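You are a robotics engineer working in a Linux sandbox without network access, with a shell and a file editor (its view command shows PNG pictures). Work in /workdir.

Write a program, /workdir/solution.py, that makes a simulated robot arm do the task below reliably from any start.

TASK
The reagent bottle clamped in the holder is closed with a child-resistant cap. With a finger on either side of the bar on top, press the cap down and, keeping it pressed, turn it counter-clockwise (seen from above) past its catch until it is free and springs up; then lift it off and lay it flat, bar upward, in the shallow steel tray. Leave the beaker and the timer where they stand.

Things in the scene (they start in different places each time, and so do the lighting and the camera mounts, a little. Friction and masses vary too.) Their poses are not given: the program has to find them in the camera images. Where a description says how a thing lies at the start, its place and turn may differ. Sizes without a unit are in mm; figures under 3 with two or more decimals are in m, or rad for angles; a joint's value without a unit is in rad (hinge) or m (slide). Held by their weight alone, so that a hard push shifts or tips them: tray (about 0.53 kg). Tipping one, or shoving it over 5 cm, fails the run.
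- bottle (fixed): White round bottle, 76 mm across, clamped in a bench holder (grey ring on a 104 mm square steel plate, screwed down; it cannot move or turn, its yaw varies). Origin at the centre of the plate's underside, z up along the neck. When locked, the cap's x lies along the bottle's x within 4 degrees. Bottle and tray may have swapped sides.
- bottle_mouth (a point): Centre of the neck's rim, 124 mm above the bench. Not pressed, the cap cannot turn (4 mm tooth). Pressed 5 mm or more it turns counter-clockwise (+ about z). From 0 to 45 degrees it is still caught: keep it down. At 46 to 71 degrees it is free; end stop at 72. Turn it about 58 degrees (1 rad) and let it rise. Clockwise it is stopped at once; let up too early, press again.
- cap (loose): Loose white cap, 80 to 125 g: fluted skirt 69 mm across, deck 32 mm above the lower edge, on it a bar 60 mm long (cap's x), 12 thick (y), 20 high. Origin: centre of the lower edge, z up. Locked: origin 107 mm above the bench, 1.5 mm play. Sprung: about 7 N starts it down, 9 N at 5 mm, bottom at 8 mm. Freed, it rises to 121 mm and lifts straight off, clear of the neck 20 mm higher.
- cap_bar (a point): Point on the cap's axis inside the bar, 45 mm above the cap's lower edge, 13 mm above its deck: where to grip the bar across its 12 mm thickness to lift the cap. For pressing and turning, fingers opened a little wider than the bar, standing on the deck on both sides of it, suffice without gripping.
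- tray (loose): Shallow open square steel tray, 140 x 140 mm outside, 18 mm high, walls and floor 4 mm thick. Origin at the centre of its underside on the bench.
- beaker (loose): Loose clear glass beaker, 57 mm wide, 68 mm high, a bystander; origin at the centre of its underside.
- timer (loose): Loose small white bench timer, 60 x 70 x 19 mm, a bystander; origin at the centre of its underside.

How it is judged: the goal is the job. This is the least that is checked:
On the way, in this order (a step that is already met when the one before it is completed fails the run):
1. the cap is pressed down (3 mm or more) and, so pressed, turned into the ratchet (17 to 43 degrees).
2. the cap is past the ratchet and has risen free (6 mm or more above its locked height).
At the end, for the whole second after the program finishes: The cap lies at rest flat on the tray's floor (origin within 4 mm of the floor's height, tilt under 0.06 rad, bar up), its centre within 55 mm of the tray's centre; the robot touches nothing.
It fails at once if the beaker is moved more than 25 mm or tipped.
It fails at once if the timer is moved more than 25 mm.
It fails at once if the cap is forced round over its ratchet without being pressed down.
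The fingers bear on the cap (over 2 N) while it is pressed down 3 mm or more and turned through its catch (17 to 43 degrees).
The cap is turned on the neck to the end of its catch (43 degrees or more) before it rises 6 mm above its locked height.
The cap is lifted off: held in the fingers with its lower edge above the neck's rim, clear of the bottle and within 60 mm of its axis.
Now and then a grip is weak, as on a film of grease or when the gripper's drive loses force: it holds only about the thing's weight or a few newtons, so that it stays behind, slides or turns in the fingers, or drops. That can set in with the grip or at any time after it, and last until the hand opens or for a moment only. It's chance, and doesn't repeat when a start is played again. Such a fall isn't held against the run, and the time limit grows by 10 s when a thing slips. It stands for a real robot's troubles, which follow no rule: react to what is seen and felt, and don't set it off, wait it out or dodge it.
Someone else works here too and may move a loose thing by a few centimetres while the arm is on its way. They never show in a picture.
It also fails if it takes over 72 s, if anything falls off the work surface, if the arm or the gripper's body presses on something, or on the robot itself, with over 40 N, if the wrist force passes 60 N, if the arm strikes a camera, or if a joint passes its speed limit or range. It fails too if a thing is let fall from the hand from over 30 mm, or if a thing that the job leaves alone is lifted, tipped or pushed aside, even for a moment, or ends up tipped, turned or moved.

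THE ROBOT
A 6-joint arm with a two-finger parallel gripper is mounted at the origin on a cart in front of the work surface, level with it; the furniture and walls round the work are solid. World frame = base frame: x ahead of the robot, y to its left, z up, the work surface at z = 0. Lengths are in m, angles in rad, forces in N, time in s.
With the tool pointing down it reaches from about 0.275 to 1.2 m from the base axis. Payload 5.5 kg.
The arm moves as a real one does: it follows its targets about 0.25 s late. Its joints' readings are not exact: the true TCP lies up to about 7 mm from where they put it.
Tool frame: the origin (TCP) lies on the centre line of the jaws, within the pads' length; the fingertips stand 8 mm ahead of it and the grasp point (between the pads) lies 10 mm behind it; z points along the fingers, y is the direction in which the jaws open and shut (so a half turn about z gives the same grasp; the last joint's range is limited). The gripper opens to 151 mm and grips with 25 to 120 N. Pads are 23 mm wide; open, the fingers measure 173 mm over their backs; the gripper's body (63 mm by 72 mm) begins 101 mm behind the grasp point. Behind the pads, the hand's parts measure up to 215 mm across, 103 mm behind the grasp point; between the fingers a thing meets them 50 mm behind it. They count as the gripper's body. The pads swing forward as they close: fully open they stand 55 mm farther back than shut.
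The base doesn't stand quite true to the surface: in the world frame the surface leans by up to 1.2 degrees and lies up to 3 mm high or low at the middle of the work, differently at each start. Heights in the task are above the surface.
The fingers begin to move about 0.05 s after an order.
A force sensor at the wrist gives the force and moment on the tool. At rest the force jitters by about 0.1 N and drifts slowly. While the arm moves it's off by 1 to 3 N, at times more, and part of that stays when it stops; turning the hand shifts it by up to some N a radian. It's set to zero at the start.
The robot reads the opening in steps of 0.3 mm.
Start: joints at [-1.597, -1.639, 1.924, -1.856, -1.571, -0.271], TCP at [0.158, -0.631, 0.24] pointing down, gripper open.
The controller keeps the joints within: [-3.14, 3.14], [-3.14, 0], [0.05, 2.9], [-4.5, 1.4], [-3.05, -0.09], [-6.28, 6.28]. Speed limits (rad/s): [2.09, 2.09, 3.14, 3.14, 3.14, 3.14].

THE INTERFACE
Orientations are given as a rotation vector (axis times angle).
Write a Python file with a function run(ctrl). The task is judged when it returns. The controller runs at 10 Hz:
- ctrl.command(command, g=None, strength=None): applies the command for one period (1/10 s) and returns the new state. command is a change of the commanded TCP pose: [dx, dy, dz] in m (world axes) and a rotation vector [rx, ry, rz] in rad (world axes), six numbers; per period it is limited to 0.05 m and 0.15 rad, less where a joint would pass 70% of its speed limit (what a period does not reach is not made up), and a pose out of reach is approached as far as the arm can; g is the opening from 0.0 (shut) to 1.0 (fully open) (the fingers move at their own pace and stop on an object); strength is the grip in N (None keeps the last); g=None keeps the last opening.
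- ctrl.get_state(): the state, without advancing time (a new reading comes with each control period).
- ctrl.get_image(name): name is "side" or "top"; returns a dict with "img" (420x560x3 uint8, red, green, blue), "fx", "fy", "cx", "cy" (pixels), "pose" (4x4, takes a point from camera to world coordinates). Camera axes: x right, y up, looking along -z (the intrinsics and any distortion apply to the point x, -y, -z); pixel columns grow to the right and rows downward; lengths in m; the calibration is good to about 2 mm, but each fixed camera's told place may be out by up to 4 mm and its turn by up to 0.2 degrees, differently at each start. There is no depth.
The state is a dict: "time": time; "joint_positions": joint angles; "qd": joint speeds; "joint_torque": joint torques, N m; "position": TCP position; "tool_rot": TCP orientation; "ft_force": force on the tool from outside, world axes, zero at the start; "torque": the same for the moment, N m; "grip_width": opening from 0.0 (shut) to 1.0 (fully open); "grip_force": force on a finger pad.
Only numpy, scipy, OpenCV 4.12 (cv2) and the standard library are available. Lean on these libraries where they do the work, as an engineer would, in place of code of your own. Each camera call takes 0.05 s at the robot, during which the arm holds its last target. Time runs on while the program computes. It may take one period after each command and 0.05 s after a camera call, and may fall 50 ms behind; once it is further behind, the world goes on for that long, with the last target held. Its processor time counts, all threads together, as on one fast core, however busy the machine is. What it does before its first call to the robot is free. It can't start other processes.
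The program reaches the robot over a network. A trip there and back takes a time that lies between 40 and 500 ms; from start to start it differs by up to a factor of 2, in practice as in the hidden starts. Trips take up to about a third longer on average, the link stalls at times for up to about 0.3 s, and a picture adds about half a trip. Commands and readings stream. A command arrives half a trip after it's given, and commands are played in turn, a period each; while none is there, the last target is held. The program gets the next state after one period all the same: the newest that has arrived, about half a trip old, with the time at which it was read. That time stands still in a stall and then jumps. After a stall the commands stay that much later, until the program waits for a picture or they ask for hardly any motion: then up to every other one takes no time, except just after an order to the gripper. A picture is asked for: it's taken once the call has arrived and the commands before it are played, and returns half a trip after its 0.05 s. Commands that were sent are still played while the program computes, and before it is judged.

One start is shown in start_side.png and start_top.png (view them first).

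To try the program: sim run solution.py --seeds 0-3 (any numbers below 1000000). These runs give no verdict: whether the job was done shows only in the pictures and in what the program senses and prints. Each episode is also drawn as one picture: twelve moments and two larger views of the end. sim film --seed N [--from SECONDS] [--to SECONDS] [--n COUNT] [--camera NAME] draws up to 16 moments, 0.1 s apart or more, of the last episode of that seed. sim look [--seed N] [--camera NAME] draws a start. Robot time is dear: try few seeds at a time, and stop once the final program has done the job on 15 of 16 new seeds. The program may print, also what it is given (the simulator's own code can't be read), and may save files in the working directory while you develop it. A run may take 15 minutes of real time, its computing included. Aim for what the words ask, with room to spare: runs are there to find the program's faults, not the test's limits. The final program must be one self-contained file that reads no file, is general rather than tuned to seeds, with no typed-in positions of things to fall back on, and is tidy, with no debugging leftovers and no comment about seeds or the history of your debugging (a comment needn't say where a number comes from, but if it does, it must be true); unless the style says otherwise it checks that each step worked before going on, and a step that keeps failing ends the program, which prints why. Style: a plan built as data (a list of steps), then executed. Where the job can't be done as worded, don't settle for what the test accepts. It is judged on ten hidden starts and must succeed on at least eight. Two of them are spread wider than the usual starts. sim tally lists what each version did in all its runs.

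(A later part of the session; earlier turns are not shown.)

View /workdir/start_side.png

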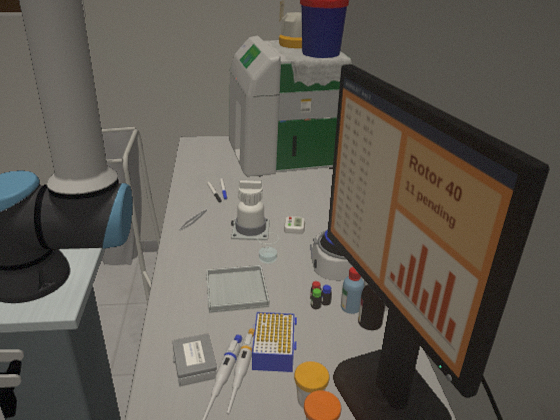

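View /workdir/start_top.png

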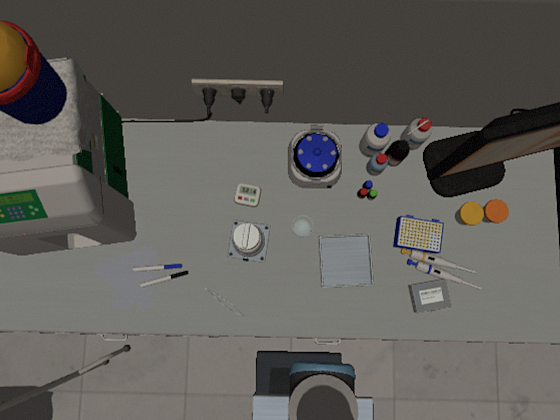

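```bash
cd /workdir; cat > exp1.py <<'E'
import sys; sys.path.insert(0,'/workdir')
E
cat vis.py > exp1.py; cat >> exp1.py <<'E'
from scipy.spatial.transform import Rotation as R
import pickle
def run(ctrl):
    V=[ctrl.get_image(n) for n in('top','side')]
    c=cap_candidates(V[0],LOCKED_DECK)[0]; tray=find_tray(V)[0][1]
    s=ctrl.get_state(); P=np.array(s['position']); M=R.from_rotvec(s['tool_rot']).as_matrix(); Y=[np.arctan2(M[1,0],M[0,0])]
    log=[];pics=[]
    def step(d=(0,0,0),dy=0,g=None,st=None,tag=''):
        nonlocal P,s
        s=ctrl.command([*d,0,0,dy],g=g,strength=st);P=P+d;Y[0]+=dy
        log.append((tag,P.copy(),Y[0],s))
    def move(p,y,n,tag,g=None):
        d=np.array(p)-P;dy=y-Y[0];w=np.diff(.5-.5*np.cos(np.linspace(0,np.pi,n+1)))
        for k in w: step(d*k,dy*k,g,tag=tag)
    def wait(n,tag,g=None,st=None):
        for _ in range(n): step(g=g,st=st,tag=tag)
    def pic(): pics.append([ctrl.get_image(n) for n in('top','side')])
    xy,yaw=c[1],c[4]
    try:
        move([*xy,.22],yaw,30,'go',g=40/151)
        move([*xy,LOCKED_DECK+.008+.008],yaw,12,'down');wait(8,'w');pic()
        f0=s['ft_force'].copy()
        for w in np.arange(40,8,-1.):
            step(g=w/151,st=25,tag='close')
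            if np.linalg.norm(s['ft_force']-f0)>5:break
        wait(8,'w')
        u=np.r_[heading(yaw+np.pi/2),0]
        for i in range(30):
            step(u*np.clip((s['ft_force']-f0)@u*3e-5,-.0005,.0005),g=0,tag='centre')
        wait(8,'open',g=17/151)
        for i in range(80):
            step((0,0,-.0005),tag='press')
            if (s['ft_force']-f0)[2]>8.5 and P[2]<LOCKED_DECK+.008 or (s['ft_force']-f0)[2]>15:break
        wait(8,'w')
        for i in range(20):
            if (s['ft_force']-f0)[2]>12:break
            step((0,0,-.0002),tag='press2')
        wait(6,'w');pic()
        for i in range(37): step(dy=.03,tag='turn')
        wait(8,'w')
        for i in range(14): step((0,0,.002),tag='rise')
        wait(8,'w');pic()
        wait(10,'grip',g=0,st=40)
        move(P+[0,0,.05],Y[0],15,'lift');wait(6,'w');pic()
        move([*tray,P[2]],Y[0],15,'carry')
        move([*tray,.085],Y[0],12,'lower');wait(6,'w');pic()
        f0=s['ft_force'].copy()
        for i in range(60):
            step((0,0,-.001),tag='place')
            if (s['ft_force']-f0)[2]>3:break
        wait(8,'w');wait(8,'rel',g=.25)
        move(P+[0,0,.1],Y[0],12,'up');wait(5,'w');pic()
    finally:
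        pickle.dump((log,pics,c,tray),open('/workdir/exp1.pkl','wb'))
E
sim run exp1.py --seeds 0
cat > show.py <<'E'
import pickle,numpy as np,sys,cv2
from scipy.spatial.transform import Rotation as R
log,pics,c,tray=pickle.load(open('exp1.pkl','rb'))
for i,(tag,P,Y,s) in enumerate(log):
    if tag in('go','carry','lower','up') and i%4: continue
    M=R.from_rotvec(s['tool_rot']).as_matrix();y=np.arctan2(M[1,0],M[0,0])
    print('%-6s%5.2f c %.1f %.1f %.1f %.1f|e %.1f %.1f %.1f %.1f|F %.1f %.1f %.1f|T %.2f %.2f %.2f|w %.1f %.0f'%(tag,s['time'],*P*1e3,np.degrees(Y),*(s['position']-P)*1e3,np.degrees(y-Y),*s['ft_force'],*s['torque'],s['grip_width']*151,s['grip_force']))
cv2.imwrite('o.png',np.vstack([np.hstack([p[k]['img'][60:360,110:450,::-1] for p in pics]) for k in(0,1)]))
E
python3 show.py
```

View /workdir/o.png

```text
seed 0: stopped at 35.02 s: the force at the wrist passed 60 N (35.02 s, 0.38 s of it while the program computed)
  peaks (forces smoothed over 0.04 s; joint_speed as a share of its limit): {'wrist_N': 60.4, 'joint_speed': 0.56}
seed 0 drawn, picture: /workdir/pics/film_19_0.png
1 run
go     0.72 c 158.7 -628.3 240.0 -75.8|e -1.2 -2.4 0.0 -0.1|F -0.0 -0.0 0.0|T -0.00 0.00 -0.00|w 150.9 0
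go     1.13 c 186.7 -572.9 238.7 -72.7|e -22.6 -45.0 1.1 -2.6|F -0.1 -0.1 -0.5|T -0.12 0.07 0.00|w 93.3 0
go     1.52 c 247.1 -452.9 235.9 -65.9|e -48.7 -98.6 2.9 -5.6|F 0.2 0.7 -0.3|T -0.12 0.08 -0.00|w 39.9 0
go     1.93 c 329.7 -289.0 232.1 -56.6|e -61.1 -128.6 4.2 -7.3|F 1.4 -0.3 0.7|T -0.07 0.05 -0.00|w 39.9 0
go     2.33 c 420.1 -109.7 227.9 -46.4|e -64.5 -141.6 3.8 -8.0|F 0.3 2.4 0.2|T -0.01 0.00 -0.00|w 39.9 0
go     2.73 c 502.7 54.2 224.1 -37.1|e -59.2 -132.0 3.4 -7.2|F 1.2 1.5 -2.7|T 0.03 -0.02 0.00|w 39.9 0
go     3.13 c 563.2 174.2 221.3 -30.3|e -44.1 -97.6 3.4 -5.3|F -0.6 0.4 -0.1|T 0.08 -0.05 -0.00|w 39.9 0
go     3.52 c 591.1 229.6 220.1 -27.1|e -21.4 -46.4 1.8 -2.5|F 0.6 0.8 -1.1|T 0.15 -0.06 0.01|w 39.9 0
down   3.73 c 592.3 232.0 218.9 -27.0|e -8.1 -17.7 1.8 -0.9|F -0.2 0.7 -0.2|T 0.17 -0.07 0.00|w 39.9 0
down   3.83 c 592.3 232.0 215.6 -27.0|e -4.4 -9.7 4.7 -0.5|F 0.3 0.3 0.4|T 0.13 -0.06 -0.00|w 39.9 0
down   3.93 c 592.3 232.0 210.5 -27.0|e -2.3 -5.2 9.1 -0.2|F -1.0 0.8 -0.5|T 0.11 -0.02 0.01|w 39.9 0
down   4.03 c 592.3 232.0 203.8 -27.0|e -1.3 -2.9 13.9 -0.1|F -1.0 0.7 0.6|T 0.07 -0.01 0.01|w 39.9 0
down   4.12 c 592.3 232.0 195.9 -27.0|e -0.8 -1.9 18.8 -0.1|F -0.4 -0.7 0.0|T 0.04 -0.01 0.00|w 39.9 0
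down   4.23 c 592.3 232.0 187.5 -27.0|e -0.5 -1.3 22.0 -0.0|F -0.3 -0.6 0.6|T 0.03 -0.00 -0.00|w 39.9 0
down   4.33 c 592.3 232.0 179.1 -27.0|e -0.4 -1.1 24.7 -0.0|F -1.2 0.1 -0.0|T 0.03 0.01 0.01|w 39.9 0
down   4.43 c 592.3 232.0 171.3 -27.0|e -0.3 -0.9 24.7 -0.0|F -1.1 0.3 -0.1|T 0.03 -0.01 0.01|w 39.9 0
down   4.53 c 592.3 232.0 164.5 -27.0|e -0.3 -0.9 23.6 -0.0|F -0.2 0.6 -0.3|T 0.01 0.00 -0.00|w 39.9 0
down   4.62 c 592.3 232.0 159.4 -27.0|e -0.3 -0.9 21.6 -0.0|F -0.2 -0.5 -0.1|T 0.02 0.01 0.00|w 39.9 0
down   4.73 c 592.3 232.0 156.1 -27.0|e -0.4 -0.9 16.9 -0.0|F -0.2 -0.4 0.4|T 0.03 -0.00 0.00|w 39.9 0
down   4.83 c 592.3 232.0 155.0 -27.0|e -0.4 -0.9 11.6 -0.0|F -0.5 -0.1 -0.7|T 0.02 0.00 -0.00|w 39.9 0
w      4.93 c 592.3 232.0 155.0 -27.0|e -0.5 -0.9 6.7 -0.0|F -0.1 0.8 -0.3|T 0.03 0.01 0.00|w 39.9 0
w      5.03 c 592.3 232.0 155.0 -27.0|e -0.5 -0.9 3.5 -0.0|F -0.5 -0.2 -0.6|T 0.03 0.01 0.00|w 39.9 0
w      5.13 c 592.3 232.0 155.0 -27.0|e -0.5 -0.9 1.7 -0.0|F -1.2 -0.3 -0.6|T 0.02 0.01 0.01|w 39.9 0
w      5.23 c 592.3 232.0 155.0 -27.0|e -0.5 -0.9 0.8 0.0|F -0.7 -0.5 0.2|T 0.01 0.00 0.00|w 39.9 0
w      5.33 c 592.3 232.0 155.0 -27.0|e -0.5 -0.9 0.4 -0.0|F -0.7 -0.2 -0.2|T 0.02 0.01 0.01|w 39.9 0
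w      5.43 c 592.3 232.0 155.0 -27.0|e -0.5 -0.9 0.2 -0.0|F -0.7 -0.1 -0.1|T 0.02 0.01 0.00|w 39.9 0
w      5.53 c 592.3 232.0 155.0 -27.0|e -0.5 -0.9 0.1 -0.0|F -0.7 -0.3 0.1|T 0.02 0.00 0.01|w 39.9 0
w      5.62 c 592.3 232.0 155.0 -27.0|e -0.4 -0.9 0.1 -0.0|F -0.8 -0.0 0.1|T 0.02 0.01 0.00|w 39.9 0
close  6.03 c 592.3 232.0 155.0 -27.0|e -0.5 -0.9 0.0 -0.0|F -0.7 -0.2 0.0|T 0.02 0.01 0.01|w 39.9 0
close  6.13 c 592.3 232.0 155.0 -27.0|e -0.5 -0.9 0.0 -0.0|F -0.7 -0.2 0.0|T 0.02 0.00 0.00|w 39.9 0
close  6.23 c 592.3 232.0 155.0 -27.0|e -0.5 -0.9 0.0 -0.0|F -0.8 -0.2 0.1|T 0.02 0.01 0.01|w 39.1 0
close  6.33 c 592.3 232.0 155.0 -27.0|e -0.5 -0.9 0.0 -0.0|F -0.7 -0.3 0.0|T 0.02 0.01 -0.00|w 38.0 0
close  6.42 c 592.3 232.0 155.0 -27.0|e -0.5 -0.9 0.0 -0.0|F -0.7 -0.2 -0.1|T 0.02 0.01 0.00|w 36.9 0
close  6.53 c 592.3 232.0 155.0 -27.0|e -0.4 -0.9 0.0 -0.0|F -0.7 -0.1 -0.1|T 0.02 0.00 0.00|w 36.0 0
close  6.63 c 592.3 232.0 155.0 -27.0|e -0.4 -0.9 0.0 -0.0|F -0.7 -0.1 0.1|T 0.02 -0.00 0.00|w 34.9 0
close  6.73 c 592.3 232.0 155.0 -27.0|e -0.5 -0.9 0.0 -0.0|F -0.6 -0.2 0.2|T 0.02 0.00 0.01|w 34.1 0
close  6.83 c 592.3 232.0 155.0 -27.0|e -0.5 -0.9 0.0 -0.0|F -0.6 -0.1 0.1|T 0.02 0.01 0.00|w 33.0 0
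close  6.92 c 592.3 232.0 155.0 -27.0|e -0.4 -0.9 0.0 -0.0|F -0.7 -0.0 -0.0|T 0.02 0.01 0.01|w 32.1 0
close  7.03 c 592.3 232.0 155.0 -27.0|e -0.4 -0.9 0.0 -0.0|F -0.6 -0.2 0.1|T 0.06 -0.00 0.00|w 31.0 0
close  7.13 c 592.3 232.0 155.0 -27.0|e -0.4 -0.8 0.1 -0.0|F -0.6 0.5 0.6|T 0.24 -0.08 0.00|w 29.9 0
close  7.22 c 592.3 232.0 155.0 -27.0|e -0.3 -0.8 0.2 0.0|F -0.3 1.0 1.1|T 0.41 -0.14 0.00|w 29.1 1
close  7.33 c 592.3 232.0 155.0 -27.0|e -0.2 -0.7 0.2 0.0|F -0.1 1.5 1.5|T 0.60 -0.22 0.01|w 27.9 1
close  7.43 c 592.3 232.0 155.0 -27.0|e -0.2 -0.7 0.3 0.0|F 0.1 1.7 2.0|T 0.71 -0.29 0.00|w 27.1 1
close  7.53 c 592.3 232.0 155.0 -27.0|e -0.1 -0.7 0.3 0.0|F 0.5 2.4 2.3|T 0.96 -0.40 0.01|w 26.0 1
close  7.63 c 592.3 232.0 155.0 -27.0|e -0.1 -0.6 0.4 0.0|F 0.7 2.5 2.8|T 1.05 -0.46 0.00|w 25.1 1
close  7.73 c 592.3 232.0 155.0 -27.0|e 0.0 -0.6 0.5 0.0|F 1.1 3.2 3.1|T 1.21 -0.61 -0.00|w 24.0 2
close  7.83 c 592.3 232.0 155.0 -27.0|e 0.1 -0.6 0.5 0.0|F 1.2 3.0 3.6|T 1.19 -0.66 -0.01|w 23.2 2
w      7.92 c 592.3 232.0 155.0 -27.0|e 0.1 -0.6 0.6 0.0|F 1.4 3.5 4.3|T 1.34 -0.67 -0.00|w 22.1 2
w      8.03 c 592.3 232.0 155.0 -27.0|e 0.1 -0.6 0.6 0.0|F 1.3 3.3 3.9|T 1.35 -0.69 -0.00|w 22.1 2
w      8.12 c 592.3 232.0 155.0 -27.0|e 0.1 -0.6 0.6 0.0|F 1.3 3.4 3.9|T 1.35 -0.68 0.00|w 22.1 2
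w      8.22 c 592.3 232.0 155.0 -27.0|e 0.1 -0.6 0.6 0.0|F 1.4 3.3 4.0|T 1.35 -0.69 -0.00|w 22.1 2
w      8.33 c 592.3 232.0 155.0 -27.0|e 0.1 -0.5 0.6 0.0|F 1.4 3.2 3.9|T 1.34 -0.69 -0.00|w 22.1 2
w      8.43 c 592.3 232.0 155.0 -27.0|e 0.1 -0.6 0.6 0.0|F 1.4 3.4 3.9|T 1.35 -0.69 0.01|w 22.1 2
w      8.53 c 592.3 232.0 155.0 -27.0|e 0.1 -0.5 0.6 0.0|F 1.4 3.5 4.0|T 1.34 -0.68 0.00|w 22.1 2
w      8.63 c 592.3 232.0 155.0 -27.0|e 0.1 -0.5 0.6 0.0|F 1.4 3.4 3.8|T 1.34 -0.69 -0.01|w 22.1 2
centre 8.73 c 592.3 232.1 155.0 -27.0|e 0.0 -0.7 0.6 0.0|F 1.5 3.4 4.0|T 1.34 -0.69 0.01|w 22.1 2
centre 8.82 c 592.4 232.2 155.0 -27.0|e 0.1 -0.9 0.7 0.0|F -0.1 -0.1 4.0|T 0.04 -0.13 0.00|w 11.7 6
centre 8.93 c 592.4 232.2 155.0 -27.0|e 0.0 -1.0 0.7 0.0|F -0.5 0.3 6.1|T 0.16 -0.07 0.00|w 10.3 28
centre 9.03 c 592.4 232.2 155.0 -27.0|e 0.0 -0.9 0.6 -0.0|F -0.5 -0.2 6.3|T -0.01 0.01 0.00|w 10.3 28
centre 9.13 c 592.4 232.2 155.0 -27.0|e 0.0 -0.9 0.6 -0.0|F -0.7 -0.5 6.2|T -0.13 0.06 0.01|w 10.3 28
centre 9.23 c 592.4 232.2 155.0 -27.0|e 0.1 -0.9 0.6 -0.0|F -0.8 -0.6 6.2|T -0.21 0.09 0.01|w 10.3 27
centre 9.33 c 592.4 232.2 155.0 -27.0|e 0.1 -0.9 0.6 -0.0|F -0.8 -0.7 6.2|T -0.24 0.09 0.00|w 10.3 27
centre 9.43 c 592.4 232.2 155.0 -27.0|e 0.1 -0.9 0.6 -0.0|F -0.8 -0.7 6.2|T -0.24 0.09 0.00|w 10.3 27
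centre 9.53 c 592.4 232.2 155.0 -27.0|e 0.1 -0.9 0.6 -0.0|F -0.6 -0.8 6.1|T -0.22 0.08 0.01|w 10.3 27
centre 9.62 c 592.4 232.1 155.0 -27.0|e 0.1 -0.8 0.6 -0.0|F -0.6 -0.6 6.4|T -0.21 0.07 0.01|w 10.3 27
centre 9.73 c 592.4 232.1 155.0 -27.0|e 0.1 -0.8 0.6 -0.0|F -0.7 -0.7 6.2|T -0.21 0.05 0.01|w 10.3 27
centre 9.83 c 592.3 232.1 155.0 -27.0|e 0.1 -0.9 0.6 -0.0|F -0.6 -0.8 6.3|T -0.21 0.03 0.01|w 10.3 27
centre 9.93 c 592.3 232.1 155.0 -27.0|e 0.1 -0.9 0.6 -0.0|F -0.4 -0.7 6.2|T -0.20 -0.00 0.01|w 10.3 27
centre10.03 c 592.3 232.1 155.0 -27.0|e 0.1 -0.8 0.6 -0.0|F -0.5 -0.7 6.1|T -0.19 -0.03 0.01|w 10.3 27
centre10.12 c 592.3 232.1 155.0 -27.0|e 0.1 -0.9 0.6 -0.0|F -0.3 -0.8 6.3|T -0.19 -0.05 -0.00|w 10.3 27
centre10.22 c 592.3 232.1 155.0 -27.0|e 0.1 -0.9 0.6 -0.0|F -0.4 -0.6 6.4|T -0.19 -0.07 0.00|w 10.3 27
centre10.33 c 592.3 232.1 155.0 -27.0|e 0.2 -0.8 0.7 -0.0|F -0.3 -0.7 6.2|T -0.18 -0.10 -0.00|w 10.3 27
centre10.43 c 592.3 232.1 155.0 -27.0|e 0.1 -0.9 0.6 -0.0|F -0.1 -0.7 6.3|T -0.16 -0.11 -0.00|w 10.3 28
centre10.53 c 592.3 232.0 155.0 -27.0|e 0.1 -0.8 0.6 -0.0|F -0.2 -0.6 6.2|T -0.12 -0.13 0.00|w 10.3 28
centre10.62 c 592.3 232.0 155.0 -27.0|e 0.2 -0.8 0.7 -0.0|F -0.3 -0.5 6.3|T -0.10 -0.13 -0.00|w 10.3 28
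centre10.72 c 592.3 232.0 155.0 -27.0|e 0.1 -0.8 0.7 -0.0|F -0.3 -0.5 6.2|T -0.07 -0.15 0.01|w 10.3 28
centre10.82 c 592.3 232.0 155.0 -27.0|e 0.2 -0.8 0.7 -0.0|F -0.2 -0.4 6.3|T -0.05 -0.15 0.01|w 10.3 28
centre10.93 c 592.3 232.0 155.0 -27.0|e 0.2 -0.8 0.7 -0.0|F -0.1 -0.4 6.3|T -0.03 -0.16 0.00|w 10.3 28
centre11.03 c 592.3 232.0 155.0 -27.0|e 0.1 -0.8 0.7 -0.0|F -0.2 -0.2 6.3|T -0.02 -0.17 0.00|w 10.3 28
centre11.13 c 592.3 232.0 155.0 -27.0|e 0.2 -0.8 0.7 -0.0|F -0.0 -0.4 6.2|T 0.00 -0.17 0.00|w 10.3 28
centre11.22 c 592.3 232.0 155.0 -27.0|e 0.2 -0.8 0.7 -0.0|F -0.1 -0.3 6.3|T -0.00 -0.18 0.00|w 10.3 28
centre11.32 c 592.3 232.0 155.0 -27.0|e 0.2 -0.9 0.7 -0.0|F -0.2 -0.3 6.2|T 0.01 -0.18 -0.00|w 10.3 28
centre11.43 c 592.3 232.0 155.0 -27.0|e 0.1 -0.8 0.7 -0.0|F -0.1 -0.3 6.3|T -0.00 -0.16 0.01|w 10.3 28
centre11.53 c 592.3 232.0 155.0 -27.0|e 0.1 -0.9 0.7 -0.0|F -0.2 -0.3 6.4|T -0.01 -0.18 -0.00|w 10.3 28
centre11.63 c 592.3 232.0 155.0 -27.0|e 0.1 -0.9 0.7 -0.0|F -0.2 -0.3 6.4|T 0.00 -0.17 -0.01|w 10.3 28
open  11.72 c 592.3 232.0 155.0 -27.0|e 0.2 -0.9 0.7 -0.0|F -0.2 -0.2 6.3|T -0.01 -0.16 -0.00|w 10.3 28
open  11.83 c 592.3 232.0 155.0 -27.0|e 0.2 -0.8 0.7 -0.0|F -2.4 -4.3 6.6|T -1.45 0.67 0.01|w 13.1 3
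open  11.93 c 592.3 232.0 155.0 -27.0|e -0.1 -1.1 0.5 -0.0|F -1.4 -3.8 6.0|T -1.47 0.44 -0.01|w 17.0 3
open  12.03 c 592.3 232.0 155.0 -27.0|e -0.1 -1.1 0.5 -0.0|F -1.4 -3.8 5.9|T -1.44 0.45 -0.01|w 17.0 3
open  12.13 c 592.3 232.0 155.0 -27.0|e -0.1 -1.2 0.5 -0.0|F -1.5 -3.7 5.8|T -1.43 0.45 -0.01|w 17.0 3
open  12.22 c 592.3 232.0 155.0 -27.0|e -0.1 -1.2 0.5 -0.0|F -1.6 -3.5 5.9|T -1.43 0.45 -0.01|w 17.0 3
open  12.33 c 592.3 232.0 155.0 -27.0|e -0.1 -1.2 0.5 -0.0|F -1.3 -3.6 6.0|T -1.44 0.45 -0.01|w 17.0 3
open  12.43 c 592.3 232.0 155.0 -27.0|e -0.1 -1.2 0.5 -0.0|F -1.6 -3.6 5.9|T -1.43 0.45 -0.01|w 17.0 3
press 12.52 c 592.3 232.0 154.5 -27.0|e -0.1 -1.2 1.0 -0.0|F -1.4 -3.7 5.8|T -1.44 0.44 -0.01|w 17.0 3
press 12.63 c 592.3 232.0 154.0 -27.0|e -0.1 -1.1 1.5 -0.0|F -1.6 -3.6 6.2|T -1.43 0.47 -0.01|w 17.0 3
press 12.73 c 592.3 232.0 153.5 -27.0|e -0.1 -1.2 1.9 -0.0|F -1.9 -3.6 6.7|T -1.40 0.59 -0.01|w 17.0 3
press 12.83 c 592.3 232.0 153.0 -27.0|e -0.0 -1.2 2.1 -0.0|F -1.8 -3.5 7.0|T -1.41 0.60 -0.01|w 17.0 3
press 12.93 c 592.3 232.0 152.5 -27.0|e -0.0 -1.2 2.3 -0.0|F -1.8 -3.8 6.8|T -1.41 0.60 -0.00|w 17.0 3
press 13.03 c 592.3 232.0 152.0 -27.0|e -0.0 -1.1 2.3 -0.0|F -1.6 -3.9 7.1|T -1.37 0.59 -0.01|w 17.0 4
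press 13.12 c 592.3 232.0 151.5 -27.0|e -0.0 -1.1 2.4 -0.0|F -1.9 -3.6 7.6|T -1.36 0.63 0.01|w 17.0 4
press 13.23 c 592.3 232.0 151.0 -27.0|e -0.0 -1.1 2.4 -0.0|F -1.8 -3.5 7.4|T -1.33 0.62 -0.00|w 17.0 4
press 13.32 c 592.3 232.0 150.5 -27.0|e 0.0 -1.1 2.5 -0.0|F -2.1 -3.9 7.6|T -1.31 0.66 0.00|w 17.0 4
press 13.43 c 592.3 232.0 150.0 -27.0|e 0.0 -1.1 2.5 -0.0|F -2.4 -3.4 8.0|T -1.32 0.69 0.00|w 17.0 4
press 13.53 c 592.3 232.0 149.5 -27.0|e 0.0 -1.1 2.5 -0.0|F -2.6 -3.2 8.0|T -1.23 0.69 0.02|w 17.0 4
press 13.63 c 592.3 232.0 149.0 -27.0|e 0.0 -1.1 2.4 -0.0|F -2.7 -3.5 8.0|T -1.25 0.74 0.02|w 17.0 4
press 13.73 c 592.3 232.0 148.5 -27.0|e 0.0 -1.1 2.4 -0.0|F -2.6 -3.4 8.4|T -1.25 0.78 0.01|w 17.0 4
press 13.82 c 592.3 232.0 148.0 -27.0|e 0.0 -1.1 2.5 -0.0|F -2.6 -3.7 8.4|T -1.25 0.81 0.02|w 17.0 4
press 13.93 c 592.3 232.0 147.5 -27.0|e 0.0 -1.1 2.5 -0.0|F -2.9 -3.6 8.9|T -1.25 0.85 0.02|w 17.0 4
press 14.03 c 592.3 232.0 147.0 -27.0|e 0.0 -1.1 2.5 -0.0|F -3.2 -3.4 8.9|T -1.24 0.90 0.03|w 17.0 4
press 14.12 c 592.3 232.0 146.5 -27.0|e 0.0 -1.1 2.5 -0.0|F -3.2 -3.1 9.1|T -1.24 0.93 0.03|w 17.0 5
w     14.22 c 592.3 232.0 146.5 -27.0|e 0.0 -1.1 2.0 -0.0|F -3.2 -3.1 9.3|T -1.24 0.97 0.03|w 17.0 5
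w     14.33 c 592.3 232.0 146.5 -27.0|e 0.0 -1.1 1.5 -0.0|F -3.3 -3.3 9.6|T -1.25 1.00 0.03|w 17.0 5
w     14.43 c 592.3 232.0 146.5 -27.0|e 0.0 -1.1 1.1 -0.0|F -3.3 -3.5 9.3|T -1.24 1.01 0.03|w 17.0 5
w     14.53 c 592.3 232.0 146.5 -27.0|e 0.0 -1.1 0.9 -0.0|F -3.4 -3.4 9.8|T -1.24 1.03 0.02|w 17.0 5
w     14.63 c 592.3 232.0 146.5 -27.0|e 0.0 -1.1 0.8 -0.0|F -3.5 -3.7 9.6|T -1.25 1.05 0.02|w 17.0 5
w     14.72 c 592.3 232.0 146.5 -27.0|e 0.0 -1.1 0.7 -0.0|F -3.5 -3.5 9.8|T -1.22 1.06 0.03|w 17.0 5
w     14.82 c 592.3 232.0 146.5 -27.0|e 0.0 -1.1 0.7 -0.0|F -3.4 -3.4 9.8|T -1.23 1.06 0.03|w 17.0 5
w     14.93 c 592.3 232.0 146.5 -27.0|e 0.0 -1.1 0.7 -0.0|F -3.4 -3.5 9.8|T -1.23 1.07 0.02|w 17.0 5
press215.03 c 592.3 232.0 146.3 -27.0|e 0.0 -1.1 0.9 -0.0|F -3.4 -3.5 9.8|T -1.22 1.07 0.02|w 17.0 5
press215.13 c 592.3 232.0 146.1 -27.0|e 0.0 -1.1 1.1 -0.0|F -3.5 -3.4 9.8|T -1.23 1.06 0.02|w 17.0 5
press215.23 c 592.3 232.0 145.9 -27.0|e 0.0 -1.1 1.3 -0.0|F -3.4 -3.7 9.7|T -1.23 1.07 0.03|w 17.0 5
press215.32 c 592.3 232.0 145.7 -27.0|e 0.1 -1.1 1.4 -0.0|F -3.5 -3.6 9.8|T -1.23 1.08 0.01|w 17.0 5
press215.43 c 592.3 232.0 145.5 -27.0|e 0.0 -1.1 1.4 -0.0|F -3.4 -3.6 9.9|T -1.23 1.09 0.02|w 17.0 5
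press215.53 c 592.3 232.0 145.3 -27.0|e 0.0 -1.1 1.5 -0.0|F -4.3 -3.7 11.2|T -1.24 1.35 0.02|w 17.0 6
press215.62 c 592.3 232.0 145.1 -27.0|e 0.1 -1.1 1.6 -0.0|F -4.9 -3.8 13.6|T -1.23 1.73 0.03|w 17.0 7
w     15.72 c 592.3 232.0 145.1 -27.0|e 0.2 -1.0 1.5 -0.0|F -6.2 -3.7 16.0|T -1.27 2.28 0.04|w 17.0 8
w     15.82 c 592.3 232.0 145.1 -27.0|e 0.2 -1.0 1.4 -0.0|F -7.7 -3.8 18.2|T -1.32 2.81 0.04|w 17.0 9
w     15.93 c 592.3 232.0 145.1 -27.0|e 0.2 -1.0 1.4 -0.0|F -8.8 -3.9 20.1|T -1.39 3.25 0.03|w 17.0 10
w     16.03 c 592.3 232.0 145.1 -27.0|e 0.2 -1.0 1.3 -0.0|F -9.2 -4.0 21.2|T -1.41 3.44 0.04|w 17.0 11
w     16.13 c 592.3 232.0 145.1 -27.0|e 0.2 -1.0 1.4 -0.0|F -9.6 -4.0 21.6|T -1.42 3.55 0.05|w 17.0 11
w     16.23 c 592.3 232.0 145.1 -27.0|e 0.2 -1.0 1.3 -0.0|F -9.6 -3.9 21.8|T -1.43 3.60 0.03|w 17.0 11
turn  16.76 c 592.3 232.0 145.1 -25.3|e 0.2 -1.0 1.3 -1.7|F -9.8 -4.0 22.0|T -1.45 3.65 0.04|w 17.0 11
turn  16.86 c 592.3 232.0 145.1 -23.6|e 0.3 -1.0 1.3 -3.2|F -8.8 -4.0 21.3|T -1.36 3.34 -0.02|w 17.0 11
turn  16.95 c 592.3 232.0 145.1 -21.8|e 0.4 -1.0 1.4 -4.2|F -7.3 -4.1 19.8|T -1.21 2.75 -0.08|w 17.0 10
turn  17.05 c 592.3 232.0 145.1 -20.1|e 0.4 -1.0 1.4 -4.8|F -6.5 -3.3 20.1|T -1.00 2.48 -0.08|w 17.0 10
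turn  17.15 c 592.3 232.0 145.1 -18.4|e 0.4 -0.9 1.4 -5.1|F -6.4 -2.3 19.6|T -0.85 2.22 -0.08|w 17.0 10
turn  17.24 c 592.3 232.0 145.1 -16.7|e 0.5 -0.9 1.4 -5.4|F -5.4 -2.7 18.5|T -0.73 1.91 -0.07|w 17.0 9
turn  17.35 c 592.3 232.0 145.1 -15.0|e 0.6 -0.9 1.4 -5.3|F -4.3 -2.3 17.1|T -0.61 1.44 -0.06|w 17.0 9
turn  17.44 c 592.3 232.0 145.1 -13.2|e 0.6 -0.9 1.4 -5.5|F -3.4 -2.7 15.9|T -0.60 1.00 -0.06|w 17.0 8
turn  17.55 c 592.3 232.0 145.1 -11.5|e 0.7 -0.9 1.4 -5.4|F -2.4 -1.5 14.9|T -0.44 0.62 -0.06|w 17.0 8
turn  17.65 c 592.3 232.0 145.1 -9.8|e 0.8 -0.8 1.4 -5.4|F -1.5 -0.9 14.4|T -0.24 0.27 -0.04|w 17.0 8
turn  17.75 c 592.3 232.0 145.1 -8.1|e 0.8 -0.8 1.5 -5.4|F -1.6 -0.8 14.8|T -0.14 0.16 -0.07|w 17.0 8
turn  17.86 c 592.3 232.0 145.1 -6.4|e 0.8 -0.8 1.5 -5.3|F -1.7 -0.4 15.2|T -0.22 0.43 -0.08|w 17.0 8
turn  17.96 c 592.3 232.0 145.1 -4.7|e 0.8 -0.8 1.5 -5.3|F -2.0 -0.7 16.2|T -0.34 0.40 -0.09|w 17.0 8
turn  18.05 c 592.3 232.0 145.1 -2.9|e 0.8 -0.8 1.5 -5.4|F -2.0 -1.6 16.4|T -0.41 0.58 -0.08|w 17.0 8
turn  18.15 c 592.3 232.0 145.1 -1.2|e 0.8 -0.9 1.4 -5.4|F -2.7 -1.8 16.0|T -0.49 0.72 -0.08|w 17.0 8
turn  18.25 c 592.3 232.0 145.1 0.5|e 0.7 -0.9 1.4 -5.4|F -3.5 -2.7 15.9|T -0.57 0.81 -0.08|w 17.0 8
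turn  18.35 c 592.3 232.0 145.1 2.2|e 0.7 -0.9 1.4 -5.4|F -2.5 -2.6 16.6|T -0.64 0.81 -0.08|w 17.0 8
turn  18.38 c 592.3 232.0 145.1 3.9|e 0.7 -0.9 1.4 -6.7|F -2.5 -2.2 17.0|T -0.64 0.82 -0.08|w 17.0 8
turn  18.55 c 592.3 232.0 145.1 5.7|e 0.7 -0.9 1.4 -5.5|F -2.8 -2.2 16.9|T -0.65 0.74 -0.08|w 17.0 8
turn  18.65 c 592.3 232.0 145.1 7.4|e 0.8 -0.9 1.4 -6.1|F -2.7 -1.9 15.7|T -0.62 0.68 -0.06|w 17.0 8
turn  18.75 c 592.3 232.0 145.1 9.1|e 0.7 -0.9 1.4 -6.5|F -2.4 -2.4 16.1|T -0.59 0.63 -0.05|w 17.0 8
turn  18.85 c 592.3 232.0 145.1 10.8|e 0.8 -0.9 1.4 -6.7|F -2.2 -1.6 15.5|T -0.52 0.50 -0.06|w 17.0 8
turn  18.95 c 592.3 232.0 145.1 12.5|e 0.8 -0.9 1.5 -6.8|F -1.3 -1.7 15.1|T -0.43 0.37 -0.07|w 17.0 8
turn  19.06 c 592.3 232.0 145.1 14.3|e 0.8 -0.8 1.5 -6.8|F -1.3 -2.0 15.3|T -0.32 0.27 -0.05|w 17.0 8
turn  19.16 c 592.3 232.0 145.1 16.0|e 0.8 -0.8 1.5 -6.8|F -1.5 -1.3 15.3|T -0.17 0.16 -0.05|w 17.0 8
turn  19.25 c 592.3 232.0 145.1 17.7|e 0.8 -0.8 1.5 -7.0|F -1.5 -0.7 14.9|T -0.02 0.02 -0.05|w 17.0 7
turn  19.36 c 592.3 232.0 145.1 19.4|e 0.9 -0.8 1.5 -6.8|F -1.0 -1.0 13.3|T 0.11 -0.08 -0.05|w 17.0 7
turn  19.44 c 592.3 232.0 145.1 21.1|e 0.9 -0.7 1.5 -7.1|F -0.5 -0.0 14.0|T 0.21 -0.15 -0.06|w 17.0 7
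turn  19.56 c 592.3 232.0 145.1 22.8|e 0.9 -0.7 1.5 -6.8|F 0.3 -0.1 14.4|T 0.31 -0.19 -0.07|w 17.0 7
turn  19.66 c 592.3 232.0 145.1 24.6|e 0.9 -0.7 1.5 -6.8|F -0.4 0.8 14.6|T 0.34 -0.18 -0.05|w 17.0 7
turn  19.75 c 592.3 232.0 145.1 26.3|e 0.9 -0.7 1.5 -7.0|F -0.6 -0.1 14.6|T 0.35 -0.17 -0.06|w 17.0 7
turn  19.85 c 592.3 232.0 145.1 28.0|e 0.9 -0.7 1.5 -7.0|F -0.6 -0.4 13.9|T 0.35 -0.17 -0.05|w 17.0 7
turn  19.94 c 592.3 232.0 145.1 29.7|e 0.9 -0.7 1.5 -7.1|F -0.5 -0.2 14.3|T 0.36 -0.16 -0.06|w 17.0 7
turn  20.05 c 592.3 232.0 145.1 31.4|e 0.9 -0.7 1.5 -7.0|F -0.5 -0.1 14.0|T 0.38 -0.14 -0.05|w 17.0 7
turn  20.16 c 592.3 232.0 145.1 33.2|e 0.9 -0.7 1.5 -6.8|F -0.2 -0.4 14.5|T 0.37 -0.14 -0.05|w 17.0 7
turn  20.26 c 592.3 232.0 145.1 34.9|e 0.9 -0.7 1.5 -6.8|F -0.2 -0.1 14.4|T 0.37 -0.12 -0.07|w 17.0 7
turn  20.36 c 592.3 232.0 145.1 36.6|e 0.9 -0.7 1.5 -6.8|F -0.9 -0.5 14.1|T 0.36 -0.11 -0.06|w 17.0 7
w     20.46 c 592.3 232.0 145.1 36.6|e 0.9 -0.7 1.5 -5.1|F -0.4 -0.0 14.2|T 0.37 -0.11 -0.06|w 17.0 7
w     20.55 c 592.3 232.0 145.1 36.6|e 0.9 -0.7 1.5 -3.5|F -0.2 -0.3 14.2|T 0.37 -0.11 -0.06|w 17.0 7
w     20.65 c 592.3 232.0 145.1 36.6|e 0.9 -0.7 1.5 -2.0|F 0.1 -0.2 14.1|T 0.38 -0.09 -0.06|w 17.0 7
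w     20.75 c 592.3 232.0 145.1 36.6|e 0.9 -0.7 1.5 -1.0|F -0.6 0.1 14.3|T 0.39 -0.08 -0.05|w 17.0 7
w     20.86 c 592.3 232.0 145.1 36.6|e 0.9 -0.7 1.5 -0.5|F -0.3 -0.2 14.7|T 0.39 -0.07 -0.06|w 17.0 7
w     20.95 c 592.3 232.0 145.1 36.6|e 0.9 -0.7 1.5 -0.2|F -0.6 0.1 14.5|T 0.39 -0.06 -0.06|w 17.0 7
w     21.06 c 592.3 232.0 145.1 36.6|e 0.9 -0.7 1.5 -0.1|F -0.5 -0.0 14.5|T 0.39 -0.07 -0.06|w 17.0 7
w     21.16 c 592.3 232.0 145.1 36.6|e 0.9 -0.7 1.5 -0.1|F -0.5 0.0 14.5|T 0.38 -0.06 -0.06|w 17.0 7
rise  21.26 c 592.3 232.0 147.1 36.6|e 0.8 -0.7 -0.5 -0.0|F -0.4 0.0 14.6|T 0.39 -0.06 -0.06|w 17.0 7
rise  21.36 c 592.3 232.0 149.1 36.6|e 0.8 -0.7 -2.4 -0.0|F 1.6 0.5 10.7|T 0.48 -0.90 -0.06|w 17.0 5
rise  21.45 c 592.3 232.0 151.1 36.6|e 0.7 -0.7 -3.8 -0.0|F 1.8 0.5 9.2|T 0.45 -1.00 -0.05|w 17.0 5
rise  21.55 c 592.3 232.0 153.1 36.6|e 0.7 -0.7 -4.5 -0.0|F 1.5 0.8 8.5|T 0.42 -1.07 -0.04|w 17.0 4
rise  21.65 c 592.3 232.0 155.1 36.6|e 0.7 -0.7 -4.9 -0.0|F 1.9 0.7 7.7|T 0.33 -1.01 -0.04|w 17.0 4
rise  21.75 c 592.3 232.0 157.1 36.6|e 0.6 -0.8 -5.1 -0.0|F 1.9 0.8 7.0|T 0.25 -0.96 -0.02|w 17.0 4
rise  21.86 c 592.3 232.0 159.1 36.6|e 0.5 -0.8 -5.1 -0.0|F 2.0 -0.4 6.8|T 0.14 -0.87 -0.02|w 17.0 3
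rise  21.96 c 592.3 232.0 161.1 36.6|e 0.4 -0.8 -5.2 -0.0|F 1.4 0.1 5.8|T 0.07 -0.76 -0.01|w 17.0 3
rise  22.05 c 592.3 232.0 163.1 36.6|e 0.3 -0.8 -5.5 -0.0|F 0.7 -0.5 5.3|T 0.03 -0.65 0.00|w 17.0 3
rise  22.15 c 592.3 232.0 165.1 36.6|e 0.2 -0.8 -5.6 -0.0|F 0.6 -0.6 3.8|T -0.03 -0.55 -0.01|w 17.0 2
rise  22.15 c 592.3 232.0 167.1 36.6|e 0.2 -0.8 -7.6 -0.0|F 0.6 -0.6 3.8|T -0.03 -0.55 -0.01|w 17.0 2
rise  22.36 c 592.3 232.0 169.1 36.6|e 0.0 -0.9 -5.8 -0.0|F 0.1 -0.2 2.9|T -0.08 -0.38 0.00|w 17.0 1
rise  22.45 c 592.3 232.0 171.1 36.6|e -0.0 -0.9 -6.8 -0.0|F 0.4 -0.3 2.4|T -0.05 -0.42 -0.01|w 17.0 1
rise  22.55 c 592.3 232.0 173.1 36.6|e -0.1 -0.9 -7.9 -0.0|F 0.0 -0.7 1.6|T -0.05 -0.31 0.00|w 17.0 1
w     22.66 c 592.3 232.0 173.1 36.6|e -0.2 -0.9 -6.4 -0.0|F -0.3 -0.8 1.4|T -0.08 -0.27 0.00|w 17.0 1
w     22.75 c 592.3 232.0 173.1 36.6|e -0.3 -0.9 -4.9 -0.0|F -0.1 -0.6 0.7|T -0.08 -0.21 0.00|w 17.0 1
w     22.86 c 592.3 232.0 173.1 36.6|e -0.4 -0.9 -3.0 -0.0|F -0.3 0.1 -0.4|T 0.02 0.02 0.01|w 17.0 0
w     22.95 c 592.3 232.0 173.1 36.6|e -0.4 -0.9 -1.7 -0.0|F -1.0 -0.1 -0.1|T 0.01 0.00 0.01|w 17.0 0
w     23.06 c 592.3 232.0 173.1 36.6|e -0.4 -0.9 -0.8 -0.0|F -1.0 -0.9 0.3|T 0.00 0.01 0.01|w 17.0 0
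w     23.16 c 592.3 232.0 173.1 36.6|e -0.4 -0.9 -0.4 -0.0|F -0.9 -0.6 -0.0|T -0.01 0.01 0.01|w 17.0 0
w     23.26 c 592.3 232.0 173.1 36.6|e -0.4 -0.9 -0.2 -0.0|F -0.9 -0.6 -0.1|T -0.00 0.01 0.02|w 17.0 0
w     23.35 c 592.3 232.0 173.1 36.6|e -0.4 -0.9 -0.1 -0.0|F -0.7 -0.5 -0.1|T 0.00 0.01 0.01|w 17.0 0
grip  23.81 c 592.3 232.0 173.1 36.6|e -0.5 -0.9 0.0 -0.0|F -0.9 -0.6 -0.1|T -0.00 0.00 0.01|w 17.0 0
grip  23.91 c 592.3 232.0 173.1 36.6|e -0.4 -0.9 0.0 -0.0|F -0.8 -0.7 0.6|T 0.01 0.10 0.01|w 8.9 42
grip  24.00 c 592.3 232.0 173.1 36.6|e -0.4 -0.9 0.1 -0.0|F -1.1 -0.7 0.5|T 0.01 0.09 0.02|w 8.9 42
grip  24.06 c 592.3 232.0 173.1 36.6|e -0.4 -0.9 0.1 -0.0|F -1.0 -0.7 0.5|T 0.00 0.09 0.01|w 8.9 42
grip  24.06 c 592.3 232.0 173.1 36.6|e -0.4 -0.9 0.1 -0.0|F -1.0 -0.7 0.5|T 0.00 0.09 0.01|w 8.9 42
grip  24.31 c 592.3 232.0 173.1 36.6|e -0.4 -0.9 0.1 -0.0|F -1.1 -0.7 0.5|T 0.01 0.09 0.02|w 8.9 42
grip  24.40 c 592.3 232.0 173.1 36.6|e -0.4 -0.9 0.1 -0.0|F -1.0 -0.7 0.5|T 0.00 0.10 0.01|w 8.9 42
grip  24.50 c 592.3 232.0 173.1 36.6|e -0.4 -0.9 0.1 -0.0|F -1.0 -0.7 0.5|T 0.00 0.09 0.02|w 8.9 42
grip  24.61 c 592.3 232.0 173.1 36.6|e -0.4 -0.9 0.1 0.0|F -0.9 -0.6 0.6|T -0.00 0.09 0.01|w 8.9 42
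grip  24.70 c 592.3 232.0 173.1 36.6|e -0.4 -0.9 0.1 -0.0|F -1.0 -0.6 0.4|T 0.00 0.09 0.01|w 8.9 42
lift  24.81 c 592.3 232.0 173.6 36.6|e -0.4 -0.9 -0.5 0.0|F -1.1 -0.6 0.5|T -0.00 0.09 0.01|w 8.9 42
lift  24.91 c 592.3 232.0 175.3 36.6|e -0.4 -0.9 -2.1 -0.0|F -1.1 -0.6 0.5|T 0.00 0.08 0.01|w 8.9 42
lift  25.01 c 592.3 232.0 177.9 36.6|e -0.4 -0.9 -4.6 -0.0|F -1.0 -0.8 0.4|T 0.00 0.04 0.01|w 8.9 42
lift  25.11 c 592.3 232.0 181.4 36.6|e -0.5 -0.9 -7.5 -0.0|F -0.9 -0.5 -1.6|T 0.03 0.02 0.01|w 8.9 42
lift  25.21 c 592.3 232.0 185.6 36.6|e -0.6 -0.9 -10.6 -0.0|F -0.6 -0.8 -1.1|T 0.01 0.01 0.01|w 8.9 42
lift  25.31 c 592.3 232.0 190.4 36.6|e -0.6 -0.9 -13.3 0.0|F -0.9 -0.6 -0.9|T 0.01 0.00 0.01|w 8.9 42
lift  25.40 c 592.3 232.0 195.5 36.6|e -0.6 -0.9 -15.8 -0.0|F -0.7 -0.4 -1.0|T 0.00 -0.00 0.01|w 8.9 42
lift  25.51 c 592.3 232.0 200.7 36.6|e -0.5 -0.9 -17.1 -0.0|F -0.5 -1.1 -1.0|T 0.01 0.01 0.01|w 8.9 42
lift  25.61 c 592.3 232.0 205.8 36.6|e -0.5 -0.9 -18.0 -0.0|F -0.3 -1.0 -1.5|T 0.01 -0.01 0.01|w 8.9 42
lift  25.70 c 592.3 232.0 210.6 36.6|e -0.5 -0.9 -18.4 -0.0|F -1.4 -0.9 -0.5|T 0.01 0.01 0.01|w 8.9 42
lift  25.78 c 592.3 232.0 214.8 36.6|e -0.5 -0.9 -18.6 -0.0|F -0.9 0.0 -0.8|T 0.02 0.01 0.01|w 8.9 42
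lift  25.78 c 592.3 232.0 218.3 36.6|e -0.5 -0.9 -22.1 -0.0|F -0.9 0.0 -0.8|T 0.02 0.01 0.01|w 8.9 42
lift  26.00 c 592.3 232.0 220.9 36.6|e -0.4 -0.9 -14.1 -0.0|F -1.2 -0.6 -0.3|T 0.01 0.01 0.01|w 8.9 42
lift  26.11 c 592.3 232.0 222.6 36.6|e -0.4 -0.9 -11.6 -0.0|F -0.3 -0.9 -0.4|T 0.01 -0.00 0.00|w 8.9 42
lift  26.21 c 592.3 232.0 223.1 36.6|e -0.5 -0.9 -9.1 -0.0|F -1.0 -1.0 -1.5|T -0.01 0.01 0.01|w 8.9 42
w     26.31 c 592.3 232.0 223.1 36.6|e -0.5 -0.9 -6.2 -0.0|F -0.8 -0.6 -1.5|T 0.00 0.00 0.01|w 8.9 42
w     26.41 c 592.3 232.0 223.1 36.6|e -0.5 -0.9 -3.8 -0.0|F -0.8 -1.0 -1.0|T 0.00 0.02 0.01|w 8.9 42
w     26.51 c 592.3 232.0 223.1 36.6|e -0.5 -0.9 -2.1 -0.0|F -0.9 -0.5 -0.8|T 0.01 0.02 0.02|w 8.9 42
w     26.61 c 592.3 232.0 223.1 36.6|e -0.5 -0.9 -1.1 -0.0|F -1.1 -0.7 -0.8|T -0.00 0.02 0.01|w 8.9 42
w     26.70 c 592.3 232.0 223.1 36.6|e -0.5 -0.9 -0.6 -0.0|F -1.1 -0.5 -1.3|T -0.01 0.02 0.01|w 8.9 42
w     26.81 c 592.3 232.0 223.1 36.6|e -0.5 -0.9 -0.3 -0.0|F -1.1 -0.9 -1.3|T -0.00 0.01 0.01|w 8.9 42
carry 27.50 c 591.1 217.8 223.1 36.6|e 0.6 12.9 -0.1 -0.0|F -0.8 -0.1 -0.8|T 0.06 0.01 0.01|w 8.9 42
carry 27.90 c 583.0 118.3 223.1 36.6|e 6.0 73.8 -0.0 0.0|F 0.6 -0.9 -1.4|T 0.16 -0.01 0.01|w 8.9 42
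carry 28.30 c 572.1 -14.9 223.1 36.6|e 9.4 97.5 0.1 0.0|F -1.6 0.9 -0.4|T 0.05 -0.01 -0.00|w 8.9 42
carry 28.70 c 565.7 -93.7 223.1 36.6|e 6.2 67.3 -0.1 -0.0|F -0.6 -1.8 0.2|T -0.28 0.03 0.01|w 8.9 42
lower 29.09 c 565.4 -97.3 202.9 36.6|e 1.9 23.6 20.2 -0.0|F 0.3 -1.5 -0.4|T -0.14 -0.00 0.01|w 8.9 42
lower 29.49 c 565.4 -97.3 136.2 36.6|e -0.1 0.6 78.0 -0.0|F -1.1 -0.1 -0.2|T -0.04 0.02 0.01|w 8.9 42
lower 29.90 c 565.4 -97.3 87.4 36.6|e 0.1 -1.1 73.5 0.0|F 0.1 0.0 -2.5|T -0.00 0.01 0.01|w 8.9 42
w     30.10 c 565.4 -97.3 85.0 36.6|e 0.0 -1.1 43.0 -0.0|F -1.8 -1.3 0.0|T 0.01 0.01 0.01|w 8.9 42
w     30.15 c 565.4 -97.3 85.0 36.6|e -0.0 -1.1 35.6 -0.0|F -1.7 -0.6 -0.6|T 0.00 -0.00 0.01|w 8.9 42
w     30.15 c 565.4 -97.3 85.0 36.6|e -0.0 -1.1 35.6 -0.0|F -1.7 -0.6 -0.6|T 0.00 -0.00 0.01|w 8.9 42
w     30.40 c 565.4 -97.3 85.0 36.6|e -0.5 -0.9 9.2 -0.0|F -0.1 -0.5 -1.8|T -0.01 -0.00 0.01|w 8.9 42
w     30.49 c 565.4 -97.3 85.0 36.6|e -0.6 -0.8 4.8 -0.0|F -0.5 0.0 -1.3|T 0.00 -0.00 0.00|w 8.9 42
w     30.59 c 565.4 -97.3 85.0 36.6|e -0.6 -0.8 2.3 -0.0|F -0.3 -0.7 -1.0|T 0.00 -0.00 0.01|w 8.9 42
place 31.02 c 565.4 -97.3 84.0 36.6|e -0.5 -0.8 1.0 0.0|F -0.7 -0.5 -0.5|T 0.00 0.00 0.00|w 8.9 42
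place 31.12 c 565.4 -97.3 83.0 36.6|e -0.5 -0.9 1.9 -0.0|F -0.8 -0.6 -0.5|T -0.01 -0.00 0.01|w 8.9 42
place 31.21 c 565.4 -97.3 82.0 36.6|e -0.5 -0.9 2.5 -0.0|F -0.7 -0.5 -0.3|T 0.01 -0.00 -0.00|w 8.9 42
place 31.32 c 565.4 -97.3 81.0 36.6|e -0.5 -0.9 2.6 -0.0|F -0.5 -0.6 -0.6|T -0.00 -0.00 0.01|w 8.9 42
place 31.41 c 565.4 -97.3 80.0 36.6|e -0.5 -0.8 3.0 -0.0|F -0.6 -0.5 -0.5|T 0.00 -0.00 0.01|w 8.9 42
place 31.52 c 565.4 -97.3 79.0 36.6|e -0.5 -0.9 2.9 -0.0|F -0.7 -0.4 -0.7|T 0.00 0.01 0.01|w 8.9 42
place 31.62 c 565.4 -97.3 78.0 36.6|e -0.5 -0.8 2.9 -0.0|F -1.0 -0.4 -0.4|T 0.00 0.02 0.01|w 8.9 42
place 31.72 c 565.4 -97.3 77.0 36.6|e -0.5 -0.8 3.0 -0.0|F -0.9 -0.2 -0.8|T 0.00 0.00 0.00|w 8.9 42
place 31.82 c 565.4 -97.3 76.0 36.6|e -0.5 -0.8 3.0 -0.0|F -0.4 -0.4 -0.5|T 0.00 0.00 0.00|w 8.9 42
place 31.82 c 565.4 -97.3 75.0 36.6|e -0.5 -0.8 4.0 -0.0|F -0.4 -0.4 -0.5|T 0.00 0.00 0.00|w 8.9 42
place 32.02 c 565.4 -97.3 74.0 36.6|e -0.5 -0.8 3.1 -0.0|F -0.6 -0.3 -0.4|T 0.01 -0.01 0.00|w 8.9 42
place 32.12 c 565.4 -97.3 73.0 36.6|e -0.5 -0.9 3.5 -0.0|F -0.6 -0.3 -0.5|T 0.00 -0.01 0.01|w 8.9 42
place 32.23 c 565.4 -97.3 72.0 36.6|e -0.5 -0.9 3.9 -0.0|F -0.8 -0.4 -0.7|T 0.01 0.01 0.00|w 8.9 42
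place 32.32 c 565.4 -97.3 71.0 36.6|e -0.5 -0.9 4.2 -0.0|F -0.5 -0.6 -0.9|T 0.00 0.01 0.01|w 8.9 42
place 32.42 c 565.4 -97.3 70.0 36.6|e -0.5 -0.9 4.3 -0.0|F -0.7 -0.4 -0.6|T 0.01 0.00 0.01|w 8.9 42
place 32.52 c 565.4 -97.3 69.0 36.6|e -0.5 -0.8 4.4 -0.0|F -0.8 -0.3 -0.7|T 0.00 0.01 0.01|w 8.9 42
place 32.62 c 565.4 -97.3 68.0 36.6|e -0.5 -0.9 4.5 -0.0|F -0.8 -0.9 -0.6|T -0.02 0.00 0.01|w 8.9 42
place 32.73 c 565.4 -97.3 67.0 36.6|e -0.5 -0.9 4.4 -0.0|F -0.5 -0.5 -0.2|T -0.00 0.01 0.01|w 8.9 42
place 32.82 c 565.4 -97.3 66.0 36.6|e -0.5 -0.8 4.5 -0.0|F -0.9 -0.8 -0.2|T 0.00 0.01 0.01|w 8.9 42
place 32.92 c 565.4 -97.3 65.0 36.6|e -0.5 -0.9 4.4 -0.0|F -1.3 -0.7 -0.5|T -0.00 0.03 0.01|w 8.9 42
place 33.02 c 565.4 -97.3 64.0 36.6|e -0.5 -0.8 4.4 -0.0|F -1.1 -0.3 -0.5|T 0.00 0.02 0.01|w 8.9 42
place 33.12 c 565.4 -97.3 63.0 36.6|e -0.5 -0.8 4.5 -0.0|F -0.7 -0.1 -0.3|T 0.01 0.02 0.01|w 8.9 42
place 33.23 c 565.4 -97.3 62.0 36.6|e -0.5 -0.9 4.4 -0.0|F -0.3 -0.3 -0.7|T -0.00 0.00 0.01|w 8.9 42
place 33.32 c 565.4 -97.3 61.0 36.6|e -0.5 -0.8 4.5 -0.0|F -0.5 -0.4 -0.5|T 0.01 0.00 0.00|w 8.9 42
place 33.42 c 565.4 -97.3 60.0 36.6|e -0.5 -0.8 4.4 -0.0|F -0.6 -0.4 -0.3|T 0.01 -0.01 0.01|w 8.9 42
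place 33.52 c 565.4 -97.3 59.0 36.6|e -0.5 -0.8 4.5 -0.0|F -1.0 -0.3 -0.7|T 0.01 0.00 0.01|w 8.9 42
place 33.62 c 565.4 -97.3 58.0 36.6|e -0.5 -0.8 4.5 -0.0|F -0.5 -0.1 -1.1|T -0.00 0.01 0.01|w 8.9 42
place 33.72 c 565.4 -97.3 57.0 36.6|e -0.5 -0.9 4.5 -0.0|F -0.6 -0.3 -1.0|T 0.01 0.01 0.01|w 8.9 42
place 33.82 c 565.4 -97.3 56.0 36.6|e -0.5 -0.8 4.5 -0.0|F -0.1 -0.5 -0.5|T 0.01 0.01 0.01|w 8.9 42
place 33.92 c 565.4 -97.3 55.0 36.6|e -0.5 -0.9 4.5 -0.0|F -0.7 -0.7 -0.1|T 0.00 0.01 0.01|w 8.9 42
place 34.02 c 565.4 -97.3 54.0 36.6|e -0.5 -0.8 4.4 -0.0|F -1.0 -0.9 -0.4|T -0.01 0.01 0.01|w 8.9 42
place 34.12 c 565.4 -97.3 53.0 36.6|e -0.5 -0.8 4.4 -0.0|F -0.8 -0.5 -0.6|T -0.00 0.02 0.01|w 8.9 42
place 34.22 c 565.4 -97.3 52.0 36.6|e -0.5 -0.8 4.5 -0.0|F -1.1 -0.6 -0.9|T -0.01 0.01 0.01|w 8.9 42
place 34.33 c 565.4 -97.3 51.0 36.6|e -0.5 -0.8 4.4 0.0|F -0.6 -0.5 -1.1|T 0.00 0.00 0.00|w 8.9 42
place 34.39 c 565.4 -97.3 50.0 36.6|e -0.5 -0.9 4.8 -0.0|F -0.8 -0.8 -0.9|T -0.01 -0.01 0.01|w 8.9 42
place 34.39 c 565.4 -97.3 49.0 36.6|e -0.5 -0.9 5.8 -0.0|F -0.8 -0.8 -0.9|T -0.01 -0.01 0.01|w 8.9 42
place 34.62 c 565.4 -97.3 48.0 36.6|e -0.4 -0.9 4.6 -0.0|F -3.9 0.9 12.0|T 0.54 1.25 0.00|w 8.9 44
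w     34.72 c 565.4 -97.3 48.0 36.6|e 0.3 -1.3 4.4 0.0|F -6.3 2.1 25.3|T 1.03 2.43 -0.00|w 8.9 46
w     34.82 c 565.4 -97.3 48.0 36.6|e 1.0 -1.6 4.3 0.0|F -9.7 3.6 39.8|T 1.59 3.81 0.01|w 8.9 48
w     34.92 c 565.4 -97.3 48.0 36.6|e 1.8 -2.1 4.1 0.0|F -12.9 4.8 54.0|T 2.15 5.14 -0.00|w 8.9 50
```

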